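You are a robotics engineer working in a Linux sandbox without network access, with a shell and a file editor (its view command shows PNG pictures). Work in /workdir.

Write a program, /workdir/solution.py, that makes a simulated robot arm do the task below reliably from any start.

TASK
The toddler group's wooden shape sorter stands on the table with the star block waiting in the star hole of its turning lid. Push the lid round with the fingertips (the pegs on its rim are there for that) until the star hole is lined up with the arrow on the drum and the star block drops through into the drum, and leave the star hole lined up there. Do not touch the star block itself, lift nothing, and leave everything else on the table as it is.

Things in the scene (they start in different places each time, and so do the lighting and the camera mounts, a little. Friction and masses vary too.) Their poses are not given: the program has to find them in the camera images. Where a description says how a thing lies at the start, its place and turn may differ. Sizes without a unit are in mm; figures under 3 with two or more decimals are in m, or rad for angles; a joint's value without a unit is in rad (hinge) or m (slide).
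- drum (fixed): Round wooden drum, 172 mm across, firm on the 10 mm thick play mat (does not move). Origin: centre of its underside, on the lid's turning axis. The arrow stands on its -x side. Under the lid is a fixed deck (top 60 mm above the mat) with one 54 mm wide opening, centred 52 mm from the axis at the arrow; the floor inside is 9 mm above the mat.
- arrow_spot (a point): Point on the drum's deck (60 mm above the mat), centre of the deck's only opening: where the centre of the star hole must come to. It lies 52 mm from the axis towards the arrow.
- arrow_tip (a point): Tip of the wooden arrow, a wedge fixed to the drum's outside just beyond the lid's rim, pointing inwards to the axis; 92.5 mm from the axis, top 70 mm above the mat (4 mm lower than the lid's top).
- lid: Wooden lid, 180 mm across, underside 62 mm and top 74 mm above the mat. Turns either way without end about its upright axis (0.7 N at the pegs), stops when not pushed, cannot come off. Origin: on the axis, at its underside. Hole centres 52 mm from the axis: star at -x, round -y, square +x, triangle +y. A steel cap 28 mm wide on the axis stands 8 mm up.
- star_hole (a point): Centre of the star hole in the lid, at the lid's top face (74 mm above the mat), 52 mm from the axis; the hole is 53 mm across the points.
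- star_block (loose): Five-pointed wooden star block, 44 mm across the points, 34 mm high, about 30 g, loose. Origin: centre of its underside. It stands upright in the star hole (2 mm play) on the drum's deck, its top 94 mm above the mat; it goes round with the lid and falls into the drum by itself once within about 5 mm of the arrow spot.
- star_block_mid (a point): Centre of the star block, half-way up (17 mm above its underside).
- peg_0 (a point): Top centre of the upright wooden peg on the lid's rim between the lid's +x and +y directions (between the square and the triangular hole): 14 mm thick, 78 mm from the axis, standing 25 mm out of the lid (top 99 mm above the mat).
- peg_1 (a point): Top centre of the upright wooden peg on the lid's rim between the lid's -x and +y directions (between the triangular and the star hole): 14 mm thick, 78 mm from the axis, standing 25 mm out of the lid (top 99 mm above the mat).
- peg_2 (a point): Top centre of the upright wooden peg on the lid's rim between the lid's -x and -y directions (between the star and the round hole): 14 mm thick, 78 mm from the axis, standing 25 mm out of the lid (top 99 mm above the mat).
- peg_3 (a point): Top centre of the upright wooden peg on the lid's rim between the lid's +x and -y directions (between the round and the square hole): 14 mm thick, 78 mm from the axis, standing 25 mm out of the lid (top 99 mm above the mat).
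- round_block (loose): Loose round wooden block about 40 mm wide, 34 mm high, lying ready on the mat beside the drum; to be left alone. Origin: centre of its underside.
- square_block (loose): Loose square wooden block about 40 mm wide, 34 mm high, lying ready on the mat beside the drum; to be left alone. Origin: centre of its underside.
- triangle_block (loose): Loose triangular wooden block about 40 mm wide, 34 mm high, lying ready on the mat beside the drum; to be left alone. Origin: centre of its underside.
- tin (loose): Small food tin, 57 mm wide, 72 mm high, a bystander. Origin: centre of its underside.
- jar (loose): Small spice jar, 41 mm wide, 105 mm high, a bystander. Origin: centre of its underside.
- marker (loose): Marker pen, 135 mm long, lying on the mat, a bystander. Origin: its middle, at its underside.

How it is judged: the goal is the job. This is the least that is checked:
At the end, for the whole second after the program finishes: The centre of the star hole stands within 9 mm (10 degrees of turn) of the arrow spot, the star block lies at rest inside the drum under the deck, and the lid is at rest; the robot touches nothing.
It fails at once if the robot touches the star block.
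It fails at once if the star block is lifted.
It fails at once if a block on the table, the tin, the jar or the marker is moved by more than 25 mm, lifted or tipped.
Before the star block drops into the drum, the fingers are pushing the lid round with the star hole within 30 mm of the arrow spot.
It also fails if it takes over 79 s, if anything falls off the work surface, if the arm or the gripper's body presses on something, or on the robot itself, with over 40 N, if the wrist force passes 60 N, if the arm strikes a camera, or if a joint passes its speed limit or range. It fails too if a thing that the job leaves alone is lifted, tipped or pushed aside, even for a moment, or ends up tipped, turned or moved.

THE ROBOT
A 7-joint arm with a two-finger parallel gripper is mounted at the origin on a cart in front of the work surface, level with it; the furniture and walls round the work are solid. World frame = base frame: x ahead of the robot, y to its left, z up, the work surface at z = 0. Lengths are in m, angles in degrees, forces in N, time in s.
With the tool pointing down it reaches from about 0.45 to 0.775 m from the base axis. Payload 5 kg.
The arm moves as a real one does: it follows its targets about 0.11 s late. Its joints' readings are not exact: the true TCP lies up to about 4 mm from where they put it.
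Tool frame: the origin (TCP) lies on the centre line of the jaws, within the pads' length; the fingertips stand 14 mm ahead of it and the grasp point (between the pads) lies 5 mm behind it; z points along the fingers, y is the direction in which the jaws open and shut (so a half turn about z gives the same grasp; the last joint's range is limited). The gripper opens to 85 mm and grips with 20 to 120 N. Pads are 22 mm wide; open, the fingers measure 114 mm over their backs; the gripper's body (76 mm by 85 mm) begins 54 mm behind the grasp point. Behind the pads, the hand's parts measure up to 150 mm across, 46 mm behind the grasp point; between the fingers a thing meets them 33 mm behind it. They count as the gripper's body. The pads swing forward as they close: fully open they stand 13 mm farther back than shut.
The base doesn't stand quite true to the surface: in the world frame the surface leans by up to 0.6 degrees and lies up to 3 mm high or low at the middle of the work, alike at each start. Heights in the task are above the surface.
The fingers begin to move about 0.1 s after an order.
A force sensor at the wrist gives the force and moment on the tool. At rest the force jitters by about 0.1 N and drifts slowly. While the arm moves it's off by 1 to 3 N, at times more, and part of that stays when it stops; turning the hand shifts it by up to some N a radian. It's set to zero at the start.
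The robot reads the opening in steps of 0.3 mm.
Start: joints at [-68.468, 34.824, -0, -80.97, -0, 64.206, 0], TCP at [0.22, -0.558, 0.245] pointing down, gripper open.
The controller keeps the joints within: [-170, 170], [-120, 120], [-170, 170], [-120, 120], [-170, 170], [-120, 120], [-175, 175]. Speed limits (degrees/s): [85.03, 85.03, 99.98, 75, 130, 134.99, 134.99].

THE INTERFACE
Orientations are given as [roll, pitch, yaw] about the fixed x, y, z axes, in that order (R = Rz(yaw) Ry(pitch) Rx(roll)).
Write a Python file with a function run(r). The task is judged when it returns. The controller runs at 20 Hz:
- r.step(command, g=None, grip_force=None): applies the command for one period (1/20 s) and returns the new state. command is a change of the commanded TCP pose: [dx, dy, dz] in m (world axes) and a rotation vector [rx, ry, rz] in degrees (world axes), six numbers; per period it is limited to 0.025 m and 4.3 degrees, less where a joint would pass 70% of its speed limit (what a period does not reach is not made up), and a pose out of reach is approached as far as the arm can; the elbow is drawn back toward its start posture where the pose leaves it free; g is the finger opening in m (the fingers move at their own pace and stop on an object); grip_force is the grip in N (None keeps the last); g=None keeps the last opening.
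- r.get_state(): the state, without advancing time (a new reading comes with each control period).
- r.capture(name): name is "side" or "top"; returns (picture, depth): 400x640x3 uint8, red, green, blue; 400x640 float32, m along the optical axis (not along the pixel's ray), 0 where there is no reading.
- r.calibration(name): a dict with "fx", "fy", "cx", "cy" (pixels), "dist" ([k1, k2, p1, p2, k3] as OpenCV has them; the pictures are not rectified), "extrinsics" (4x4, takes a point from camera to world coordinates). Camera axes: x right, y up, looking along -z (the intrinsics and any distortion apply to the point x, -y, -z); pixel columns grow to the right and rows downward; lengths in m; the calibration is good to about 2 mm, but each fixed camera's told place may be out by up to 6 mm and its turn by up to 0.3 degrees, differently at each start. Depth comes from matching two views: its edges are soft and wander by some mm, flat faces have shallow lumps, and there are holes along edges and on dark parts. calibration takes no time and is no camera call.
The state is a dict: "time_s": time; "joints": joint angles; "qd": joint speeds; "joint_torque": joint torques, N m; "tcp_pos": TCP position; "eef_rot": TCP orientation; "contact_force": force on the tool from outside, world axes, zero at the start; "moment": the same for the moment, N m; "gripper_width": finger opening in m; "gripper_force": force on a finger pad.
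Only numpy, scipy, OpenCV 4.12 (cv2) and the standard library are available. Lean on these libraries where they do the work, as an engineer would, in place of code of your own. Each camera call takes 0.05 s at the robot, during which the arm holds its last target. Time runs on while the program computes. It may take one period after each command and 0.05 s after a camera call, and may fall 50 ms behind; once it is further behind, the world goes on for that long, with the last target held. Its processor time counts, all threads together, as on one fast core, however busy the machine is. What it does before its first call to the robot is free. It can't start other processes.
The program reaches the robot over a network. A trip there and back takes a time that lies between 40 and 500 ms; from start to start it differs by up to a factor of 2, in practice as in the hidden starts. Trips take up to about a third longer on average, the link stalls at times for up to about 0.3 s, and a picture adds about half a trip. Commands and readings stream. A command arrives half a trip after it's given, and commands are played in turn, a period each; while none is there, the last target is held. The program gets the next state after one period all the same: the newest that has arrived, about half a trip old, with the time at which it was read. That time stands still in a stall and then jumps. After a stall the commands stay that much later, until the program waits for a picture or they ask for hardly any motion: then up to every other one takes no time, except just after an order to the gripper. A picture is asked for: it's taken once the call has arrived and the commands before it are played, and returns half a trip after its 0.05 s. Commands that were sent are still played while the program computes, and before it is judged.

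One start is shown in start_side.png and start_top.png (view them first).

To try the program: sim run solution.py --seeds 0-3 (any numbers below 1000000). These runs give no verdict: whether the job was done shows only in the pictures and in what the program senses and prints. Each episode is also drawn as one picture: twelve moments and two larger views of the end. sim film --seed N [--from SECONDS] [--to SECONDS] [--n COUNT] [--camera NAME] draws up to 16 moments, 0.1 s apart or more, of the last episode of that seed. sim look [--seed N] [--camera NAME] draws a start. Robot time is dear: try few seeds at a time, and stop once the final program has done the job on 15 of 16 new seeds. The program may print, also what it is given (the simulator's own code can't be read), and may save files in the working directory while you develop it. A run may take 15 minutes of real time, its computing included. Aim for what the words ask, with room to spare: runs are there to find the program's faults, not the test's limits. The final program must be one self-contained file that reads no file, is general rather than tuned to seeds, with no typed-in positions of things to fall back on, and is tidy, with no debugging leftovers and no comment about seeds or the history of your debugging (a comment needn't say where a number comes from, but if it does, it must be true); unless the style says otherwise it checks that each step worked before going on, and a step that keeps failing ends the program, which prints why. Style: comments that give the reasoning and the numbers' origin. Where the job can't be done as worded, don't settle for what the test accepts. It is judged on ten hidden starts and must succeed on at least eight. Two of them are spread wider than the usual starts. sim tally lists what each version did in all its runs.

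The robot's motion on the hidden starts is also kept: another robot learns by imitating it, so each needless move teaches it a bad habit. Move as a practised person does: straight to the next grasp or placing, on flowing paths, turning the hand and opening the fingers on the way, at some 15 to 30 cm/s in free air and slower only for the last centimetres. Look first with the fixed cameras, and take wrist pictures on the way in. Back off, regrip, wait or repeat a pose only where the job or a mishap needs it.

View /workdir/start_side.png

View /workdir/start_top.png

```bash
cd /workdir; ls -la; sim --help; sim run --help; sim look --help; sim film --help; python3 -V; nproc
```

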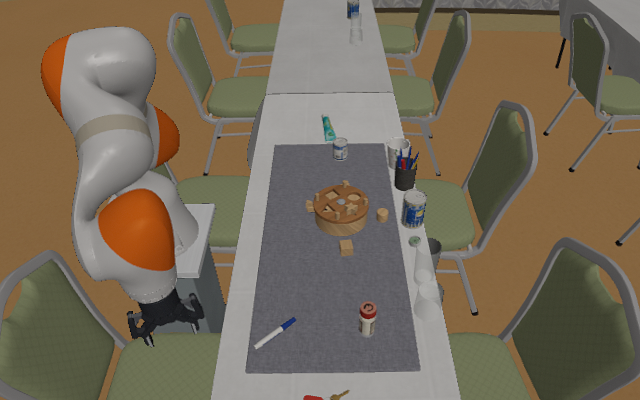

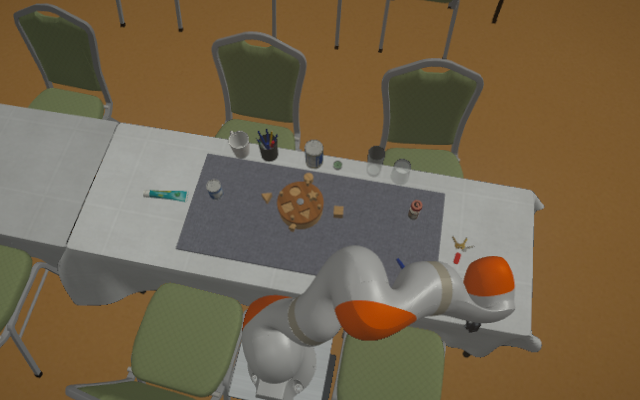

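```text
total 588
drwxr-xr-x  3 agent agent   4096 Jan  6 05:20 .
drwxr-xr-x 23 root  root    4096 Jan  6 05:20 ..
drwxr-xr-x  2 agent agent   4096 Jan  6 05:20 pics
-rw-r--r--  1 agent agent 321097 Jan  1  1970 start_side.png
-rw-r--r--  1 agent agent 265559 Jan  1  1970 start_top.png
usage: sim [-h] {run,look,film,tally} ...

positional arguments:
  {run,look,film,tally}

options:
  -h, --help            show this help message and exit
usage: sim run [-h] [--seeds SEEDS] [--film] program

positional arguments:
  program

options:
  -h, --help     show this help message and exit
  --seeds SEEDS
  --film
usage: sim look [-h] [--seed SEED] [--camera CAMERA]

options:
  -h, --help       show this help message and exit
  --seed SEED
  --camera CAMERA
usage: sim film [-h] [--seed SEED] [--from START] [--to STOP] [--n N]
                [--camera CAMERA]

options:
  -h, --help       show this help message and exit
  --seed SEED
  --from START
  --to STOP
  --n N
  --camera CAMERA
Python 3.13.15
4
```

```bash
cd /workdir; mkdir -p data; cat > cap.py <<'E'
import numpy as np, pickle, time, os
def run(r):
    out={}
    print(r.get_state())
    for n in ("side","top"):
        out[n+"_cal"]=r.calibration(n)
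        out[n]=[r.capture(n) for _ in range(3)]
        print(n,out[n+"_cal"], r.get_state()["time_s"])
    k=len(os.listdir("data"))
    name="data/c_%.5f.pkl"%abs(out["top_cal"]["extrinsics"][0][3])
    pickle.dump(out,open(name,"wb")); print(name)
E
sim run cap.py --seeds 0-3; ls data pics
```

```text
seed 0: ran (2.89 s)
  peaks (forces smoothed over 0.04 s; joint_speed as a share of its limit): {'wrist_N': 0.03, 'joint_speed': 0.0}
  printed:
    {'time_s': 0.0, 'joints': array([-6.84701785e+01,  3.48234246e+01,  3.29514510e-03, -8.09697240e+01,
           -4.79369376e-06,  6.42011842e+01,  3.24577974e-03]), 'qd': array([-0.05331683, -0.01360823, -0.04000602,  0.0181326 ,  0.01807591,
            0.08878204, -0.00044339]), 'joint_torque': array([-3.15173292e-01, -5.80658606e+01, -5.51636237e-01,  2.40057782e+01,
           -6.54399907e-01, -1.62223301e-02,  2.89007867e-02]), 'tcp_pos': array([ 0.22022742, -0.55814027,  0.24533527]), 'eef_rot': array([-1.79998122e+02, -5.66707128e-03, -6.84707174e+01]), 'contact_force': array([0., 0., 0.]), 'moment': array([-0.00136607, -0.00088362, -0.00205479]), 'gripper_force': 0.0, 'gripper_width': 0.08552599999999999}
    side {'fx': 485.75975917003416, 'fy': 485.75975917003416, 'cx': 325.1748989160777, 'cy': 204.47242271064164, 'dist': array([-0.12402767,  0.        ,  0.        ,  0.        ,  0.        ]), 'extrinsics': array([[ 0.99961411,  0.02720146, -0.00563104,  0.54076241],
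           [-0.02219709,  0.66031497, -0.75066066, -1.11893492],
           [-0.01670081,  0.75049598,  0.66066395,  1.07873808],
           [ 0.        ,  0.        ,  0.        ,  1.        ]])} 0.7083
    top {'fx': 523.0964944905603, 'fy': 523.0964944905603, 'cx': 314.9602664356869, 'cy': 209.01950125361552, 'dist': array([-0.08385264,  0.        ,  0.        ,  0.        ,  0.        ]), 'extrinsics': array([[ 0.22191866,  0.87900259, -0.42202673, -0.25030524],
           [-0.97503958,  0.19691382, -0.10258053, -0.17989379],
           [-0.00706566,  0.4342573 ,  0.90076116,  1.84805585],
           [ 0.        ,  0.        ,  0.        ,  1.        ]])} 1.5083
    data/c_0.25031.pkl
seed 1: ran (2.63 s)
  peaks (forces smoothed over 0.04 s; joint_speed as a share of its limit): {'wrist_N': 0.03, 'joint_speed': 0.0}
  printed:
    {'time_s': 0.0, 'joints': array([-6.84680930e+01,  3.48253359e+01,  3.86728792e-04, -8.09717999e+01,
            5.84334680e-04,  6.42067005e+01, -8.76365090e-04]), 'qd': array([-0.04641689,  0.00391513,  0.05001704,  0.05895228,  0.02399886,
            0.05296599,  0.01307485]), 'joint_torque': array([-3.10973061e-01, -5.80346069e+01, -5.36611443e-01,  2.40429822e+01,
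           -6.26559506e-01, -4.21871888e-03,  2.84114378e-02]), 'tcp_pos': array([ 0.22020625, -0.55809708,  0.2453022 ]), 'eef_rot': array([-1.79999253e+02,  3.83627219e-03, -6.84671534e+01]), 'contact_force': array([0., 0., 0.]), 'moment': array([ 0.00202768, -0.00463924,  0.00137257]), 'gripper_force': 0.0, 'gripper_width': 0.08552599999999999}
    side {'fx': 485.75975917003416, 'fy': 485.75975917003416, 'cx': 325.1748989160777, 'cy': 204.47242271064164, 'dist': array([-0.12402767,  0.        ,  0.        ,  0.        ,  0.        ]), 'extrinsics': array([[ 9.99973390e-01,  5.92741173e-03,  4.25276099e-03,
             5.58313161e-01],
           [-9.19107575e-04,  6.80670020e-01, -7.32589571e-01,
            -1.11417383e+00],
           [-7.23708692e-03,  7.32566167e-01,  6.80657355e-01,
             1.10201287e+00],
           [ 0.00000000e+00,  0.00000000e+00,  0.00000000e+00,
             1.00000000e+00]])} 0.6167
    top {'fx': 523.0964944905603, 'fy': 523.0964944905603, 'cx': 314.9602664356869, 'cy': 209.01950125361552, 'dist': array([-0.08385264,  0.        ,  0.        ,  0.        ,  0.        ]), 'extrinsics': array([[ 0.19765671,  0.89153532, -0.40754949, -0.25052285],
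           [-0.98004181,  0.1707266 , -0.10183559, -0.19053938],
           [-0.02121049,  0.41954403,  0.90748715,  1.84346598],
           [ 0.        ,  0.        ,  0.        ,  1.        ]])} 1.2833
    data/c_0.25052.pkl
seed 2: ran (2.68 s)
  peaks (forces smoothed over 0.04 s; joint_speed as a share of its limit): {'wrist_N': 0.03, 'joint_speed': 0.0}
  printed:
    {'time_s': 0.0, 'joints': array([-6.84652859e+01,  3.48254073e+01,  1.72803858e-03, -8.09699185e+01,
           -1.68464025e-03,  6.42083736e+01,  5.13496456e-04]), 'qd': array([ 0.0232819 ,  0.02274136,  0.02734883, -0.01626672,  0.01817403,
            0.02889004, -0.00151077]), 'joint_torque': array([-3.15737120e-01, -5.80632943e+01, -5.83322572e-01,  2.40054373e+01,
           -6.45837622e-01, -1.41011858e-02, -4.90503340e-03]), 'tcp_pos': array([ 0.2202387 , -0.55809138,  0.24531328]), 'eef_rot': array([ 1.79999470e+02,  3.69936613e-03, -6.84636478e+01]), 'contact_force': array([0., 0., 0.]), 'moment': array([ 0.00051066,  0.00266417, -0.00145101]), 'gripper_force': 0.0, 'gripper_width': 0.08552599999999999}
    side {'fx': 485.75975917003416, 'fy': 485.75975917003416, 'cx': 325.1748989160777, 'cy': 204.47242271064164, 'dist': array([-0.12402767,  0.        ,  0.        ,  0.        ,  0.        ]), 'extrinsics': array([[ 0.99983087,  0.01774444, -0.00483282,  0.56339893],
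           [-0.01526698,  0.65431518, -0.75606783, -1.11917753],
           [-0.01025382,  0.75601374,  0.65447542,  1.09705697],
           [ 0.        ,  0.        ,  0.        ,  1.        ]])} 0.6583
    top {'fx': 523.0964944905603, 'fy': 523.0964944905603, 'cx': 314.9602664356869, 'cy': 209.01950125361552, 'dist': array([-0.08385264,  0.        ,  0.        ,  0.        ,  0.        ]), 'extrinsics': array([[ 0.19861115,  0.88695106, -0.41697892, -0.26429007],
           [-0.97980336,  0.16961044, -0.10591355, -0.19834984],
           [-0.02321616,  0.42959296,  0.90272415,  1.87224023],
           [ 0.        ,  0.        ,  0.        ,  1.        ]])} 1.325
    data/c_0.26429.pkl
seed 3: ran (2.75 s)
  peaks (forces smoothed over 0.04 s; joint_speed as a share of its limit): {'wrist_N': 0.03, 'joint_speed': 0.0}
  printed:
    {'time_s': 0.0, 'joints': array([-6.84673086e+01,  3.48250320e+01, -3.54947292e-04, -8.09701555e+01,
            3.39119761e-03,  6.42056016e+01,  1.17111423e-03]), 'qd': array([-0.001348  ,  0.03205387, -0.01023991, -0.00528057, -0.00468615,
           -0.01155994, -0.00766405]), 'joint_torque': array([-2.84006466e-01, -5.80499479e+01, -5.67005359e-01,  2.39768948e+01,
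           -6.46650161e-01,  4.03924712e-03,  3.49342190e-02]), 'tcp_pos': array([ 0.22022595, -0.55811002,  0.24531572]), 'eef_rot': array([-1.79997149e+02,  7.89228686e-04, -6.84702468e+01]), 'contact_force': array([0., 0., 0.]), 'moment': array([-0.00134951, -0.00187606, -0.00286883]), 'gripper_force': 0.0, 'gripper_width': 0.08552599999999999}
    side {'fx': 485.75975917003416, 'fy': 485.75975917003416, 'cx': 325.1748989160777, 'cy': 204.47242271064164, 'dist': array([-0.12402767,  0.        ,  0.        ,  0.        ,  0.        ]), 'extrinsics': array([[ 0.99973722, -0.01484398, -0.01746823,  0.54035607],
           [-0.0031438 ,  0.66604178, -0.74590781, -1.12160122],
           [ 0.02270681,  0.74576672,  0.66582009,  1.09369797],
           [ 0.        ,  0.        ,  0.        ,  1.        ]])} 0.675
    top {'fx': 523.0964944905603, 'fy': 523.0964944905603, 'cx': 314.9602664356869, 'cy': 209.01950125361552, 'dist': array([-0.08385264,  0.        ,  0.        ,  0.        ,  0.        ]), 'extrinsics': array([[ 0.2260215 ,  0.883608  , -0.41006242, -0.24903287],
           [-0.97404951,  0.19985806, -0.10622763, -0.19872562],
           [-0.01190931,  0.42343083,  0.90585015,  1.86717387],
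           [ 0.        ,  0.        ,  0.        ,  1.        ]])} 1.3833
    data/c_0.24903.pkl
4 run
data:
c_0.24903.pkl
c_0.25031.pkl
c_0.25052.pkl
c_0.26429.pkl

pics:
```

```bash
cd /workdir; cat > v.py <<'E'
import numpy as np, pickle, glob, cv2
def cloud(d,cal):
    K=np.array([[cal['fx'],0,cal['cx']],[0,cal['fy'],cal['cy']],[0,0,1]])
    u,v=np.meshgrid(np.arange(640.),np.arange(400.))
    n=cv2.undistortPoints(np.stack([u,v],-1).reshape(-1,1,2),K,cal['dist']).reshape(400,640,2)
    p=np.stack([n[...,0]*d,-n[...,1]*d,-d],-1)
    T=cal['extrinsics']; return p@T[:3,:3].T+T[:3,3]
if __name__=="__main__":
  rows=[]
  for f in sorted(glob.glob('data/c_*.pkl'))[:4]:
    o=pickle.load(open(f,'rb')); row=[]
    for n in('side','top'):
        im,d=o[n][0]; P=cloud(d,o[n+'_cal'])
        m=(d>0)&(abs(P[...,2]-.08)<.015)&(abs(P[...,0]-.6)<.13)&(abs(P[...,1])<.25)
        vv,uu=np.nonzero(m); u,v=int(np.median(uu)),int(np.median(vv))
        s=40 if n=='side' else 33
        print(f,n,np.median(P[m],0), np.std(o[n][0][1][m]-o[n][1][1][m]), np.std(o[n][0][0][m]*1.-o[n][1][0][m]))
        row.append(cv2.resize(im[v-s:v+s,u-s:u+s,::-1],(440,440),interpolation=cv2.INTER_CUBIC))
        z=np.clip(P[v-s:v+s,u-s:u+s,2]/.12*255,0,255).astype(np.uint8); z[d[v-s:v+s,u-s:u+s]==0]=0
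        row.append(cv2.resize(cv2.applyColorMap(z,cv2.COLORMAP_TURBO),(440,440),interpolation=cv2.INTER_NEAREST))
    rows.append(np.hstack(row))
  cv2.imwrite('o.png',np.vstack(rows))
E
python3 v.py
```

View /workdir/o.png

```text
data/c_0.24903.pkl side [ 0.58059001 -0.13158087  0.07536084] 0.14001699 1.095006631768432
data/c_0.24903.pkl top [ 0.56253217 -0.11433402  0.0841364 ] 0.20202805 0.6822414515648249
data/c_0.25031.pkl side [ 0.59023176 -0.10938998  0.07993611] 0.17768832 1.0221189781007916
data/c_0.25031.pkl top [ 0.5922986  -0.10537704  0.07864979] 0.18438318 0.6812493634760544
data/c_0.25052.pkl side [0.5869896  0.04386817 0.08123894] 0.18380691 1.0312783313809544
data/c_0.25052.pkl top [0.57906255 0.06939601 0.07648637] 0.14533687 0.7126827738928865
data/c_0.26429.pkl side [ 0.62649485 -0.06098492  0.08203571] 0.12826034 0.9471207580218315
data/c_0.26429.pkl top [ 0.62151792 -0.04953204  0.08248736] 0.19114542 0.6872131418992845
```

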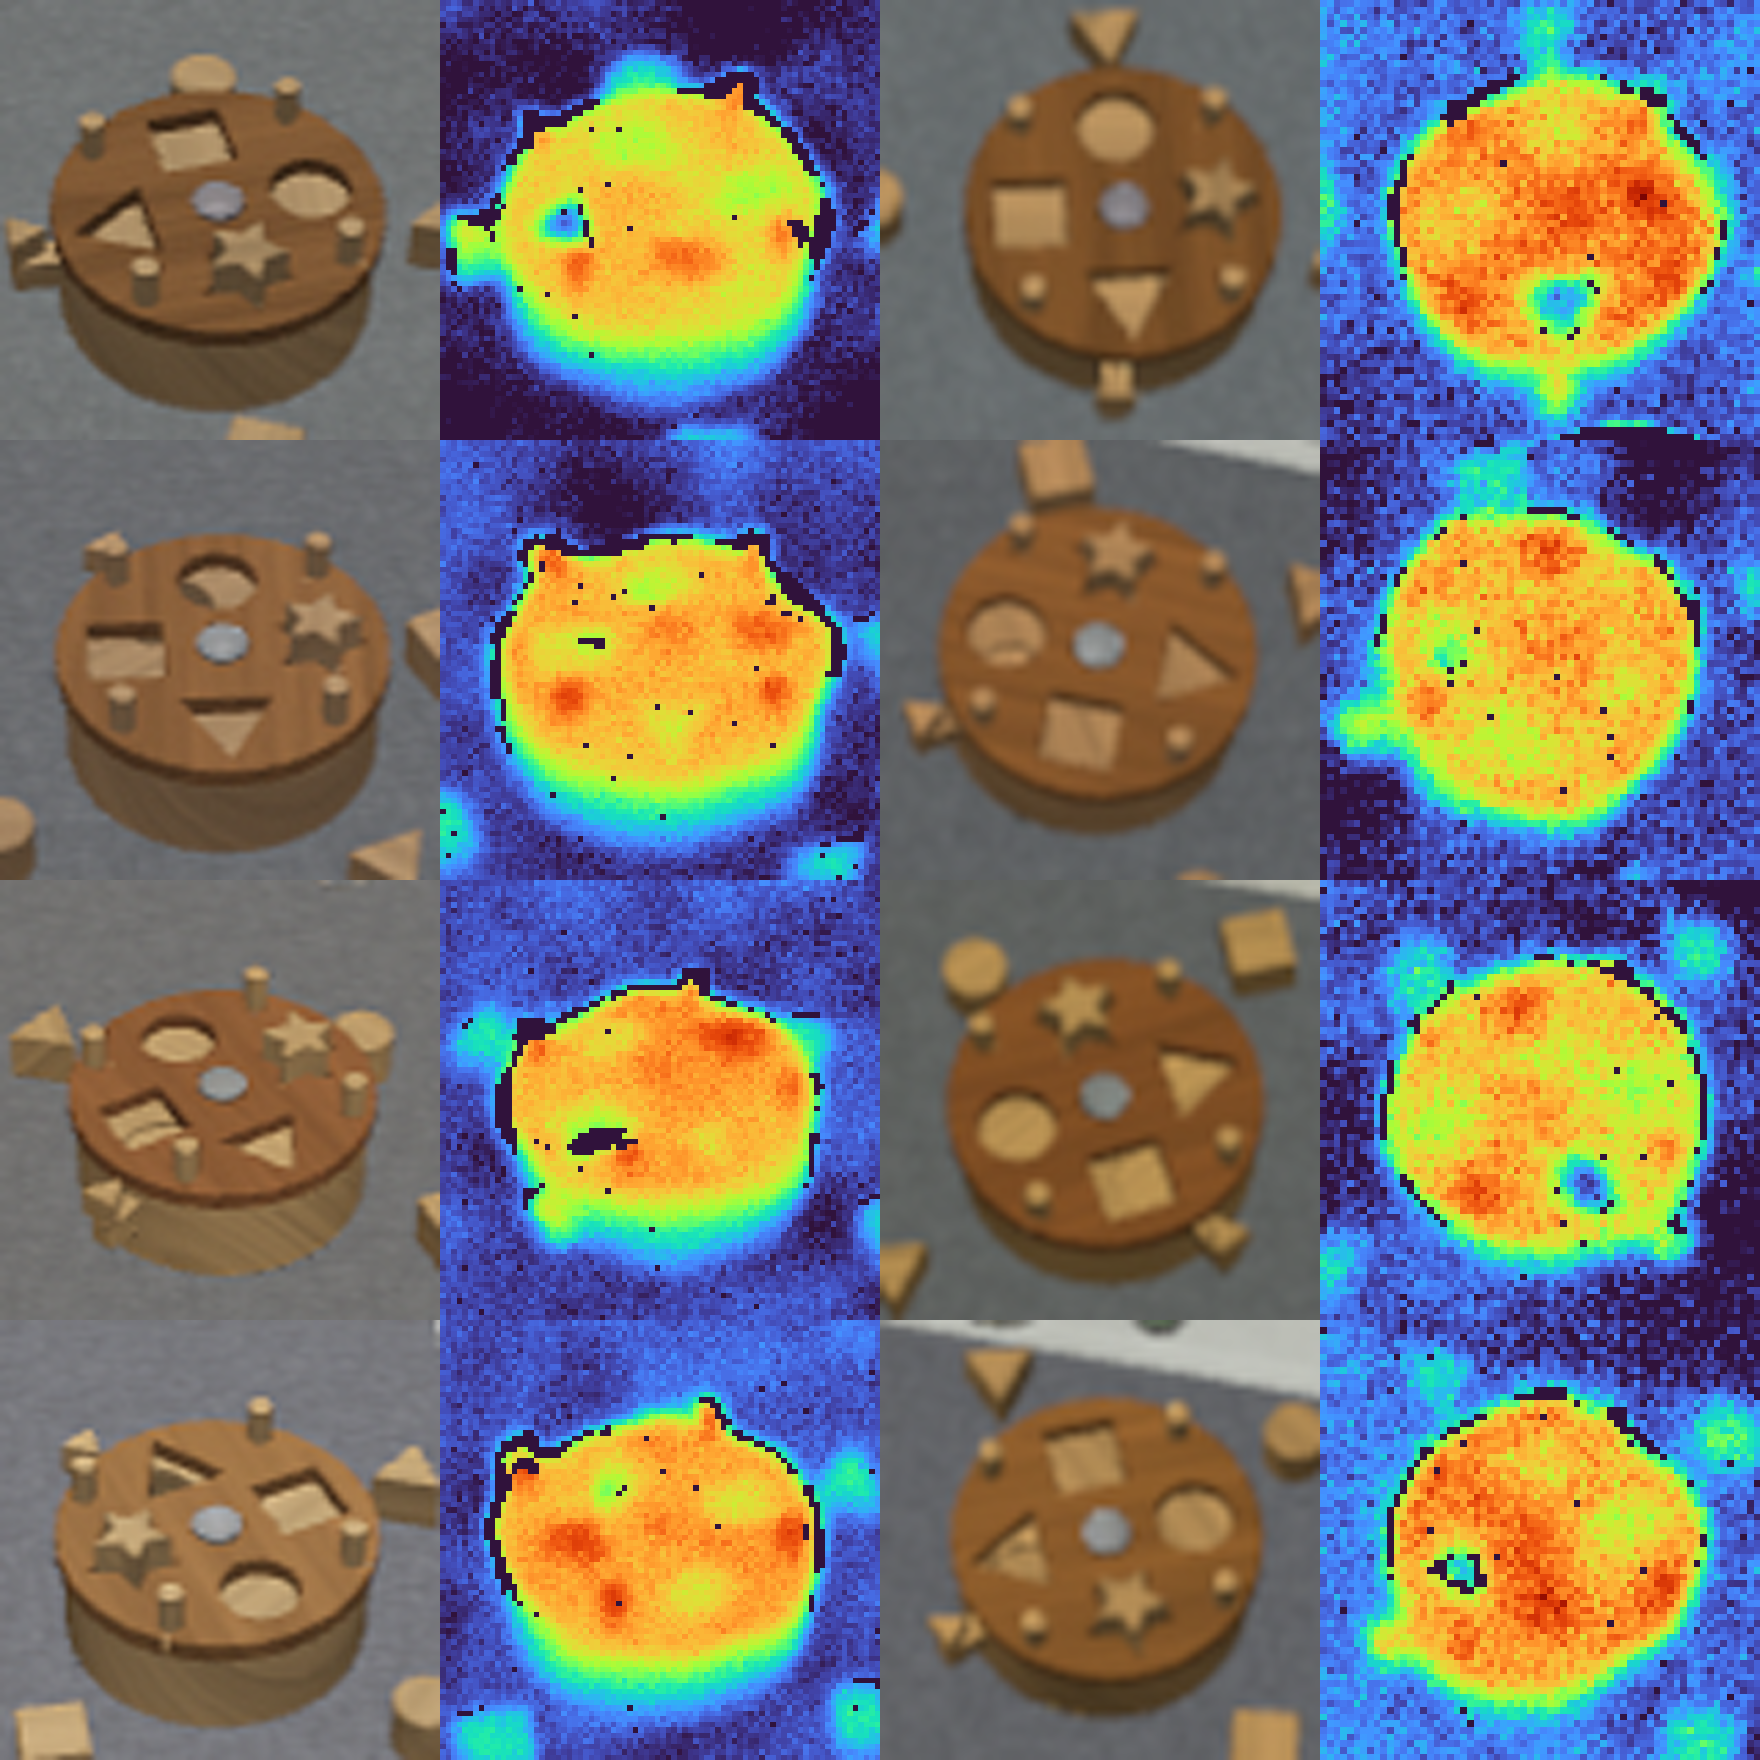

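```bash
cd /workdir; rm data/*; cat > cap.py <<'E'
import numpy as np, pickle, os
def run(r):
    out={}
    for n in ("side","top"):
        out[n+"_cal"]=r.calibration(n)
        out[n]=[r.capture(n)]
    name="data/c_%.5f.pkl"%abs(out["top_cal"]["extrinsics"][0][3])
    pickle.dump(out,open(name,"wb")); print(name, r.get_state()["time_s"])
E
sim run cap.py --seeds 0-15 | grep data/ ; sim look --seed 0 --camera foo; sim look --seed 0;  ls pics
```

```text
    data/c_0.25031.pkl 0.4583
    data/c_0.25052.pkl 0.3833
    data/c_0.26429.pkl 0.45
    data/c_0.24903.pkl 0.425
    data/c_0.24863.pkl 0.4083
    data/c_0.27529.pkl 0.7417
    data/c_0.26740.pkl 0.45
    data/c_0.24979.pkl 0.45
    data/c_0.27503.pkl 0.375
    data/c_0.27846.pkl 0.3333
    data/c_0.26134.pkl 0.4333
    data/c_0.27299.pkl 0.4917
    data/c_0.26881.pkl 0.4
    data/c_0.24919.pkl 0.5083
    data/c_0.27416.pkl 0.45
    data/c_0.27015.pkl 0.4833
picture: /workdir/pics/look_2.png
look_2.png
refused: cameras: side, top
```

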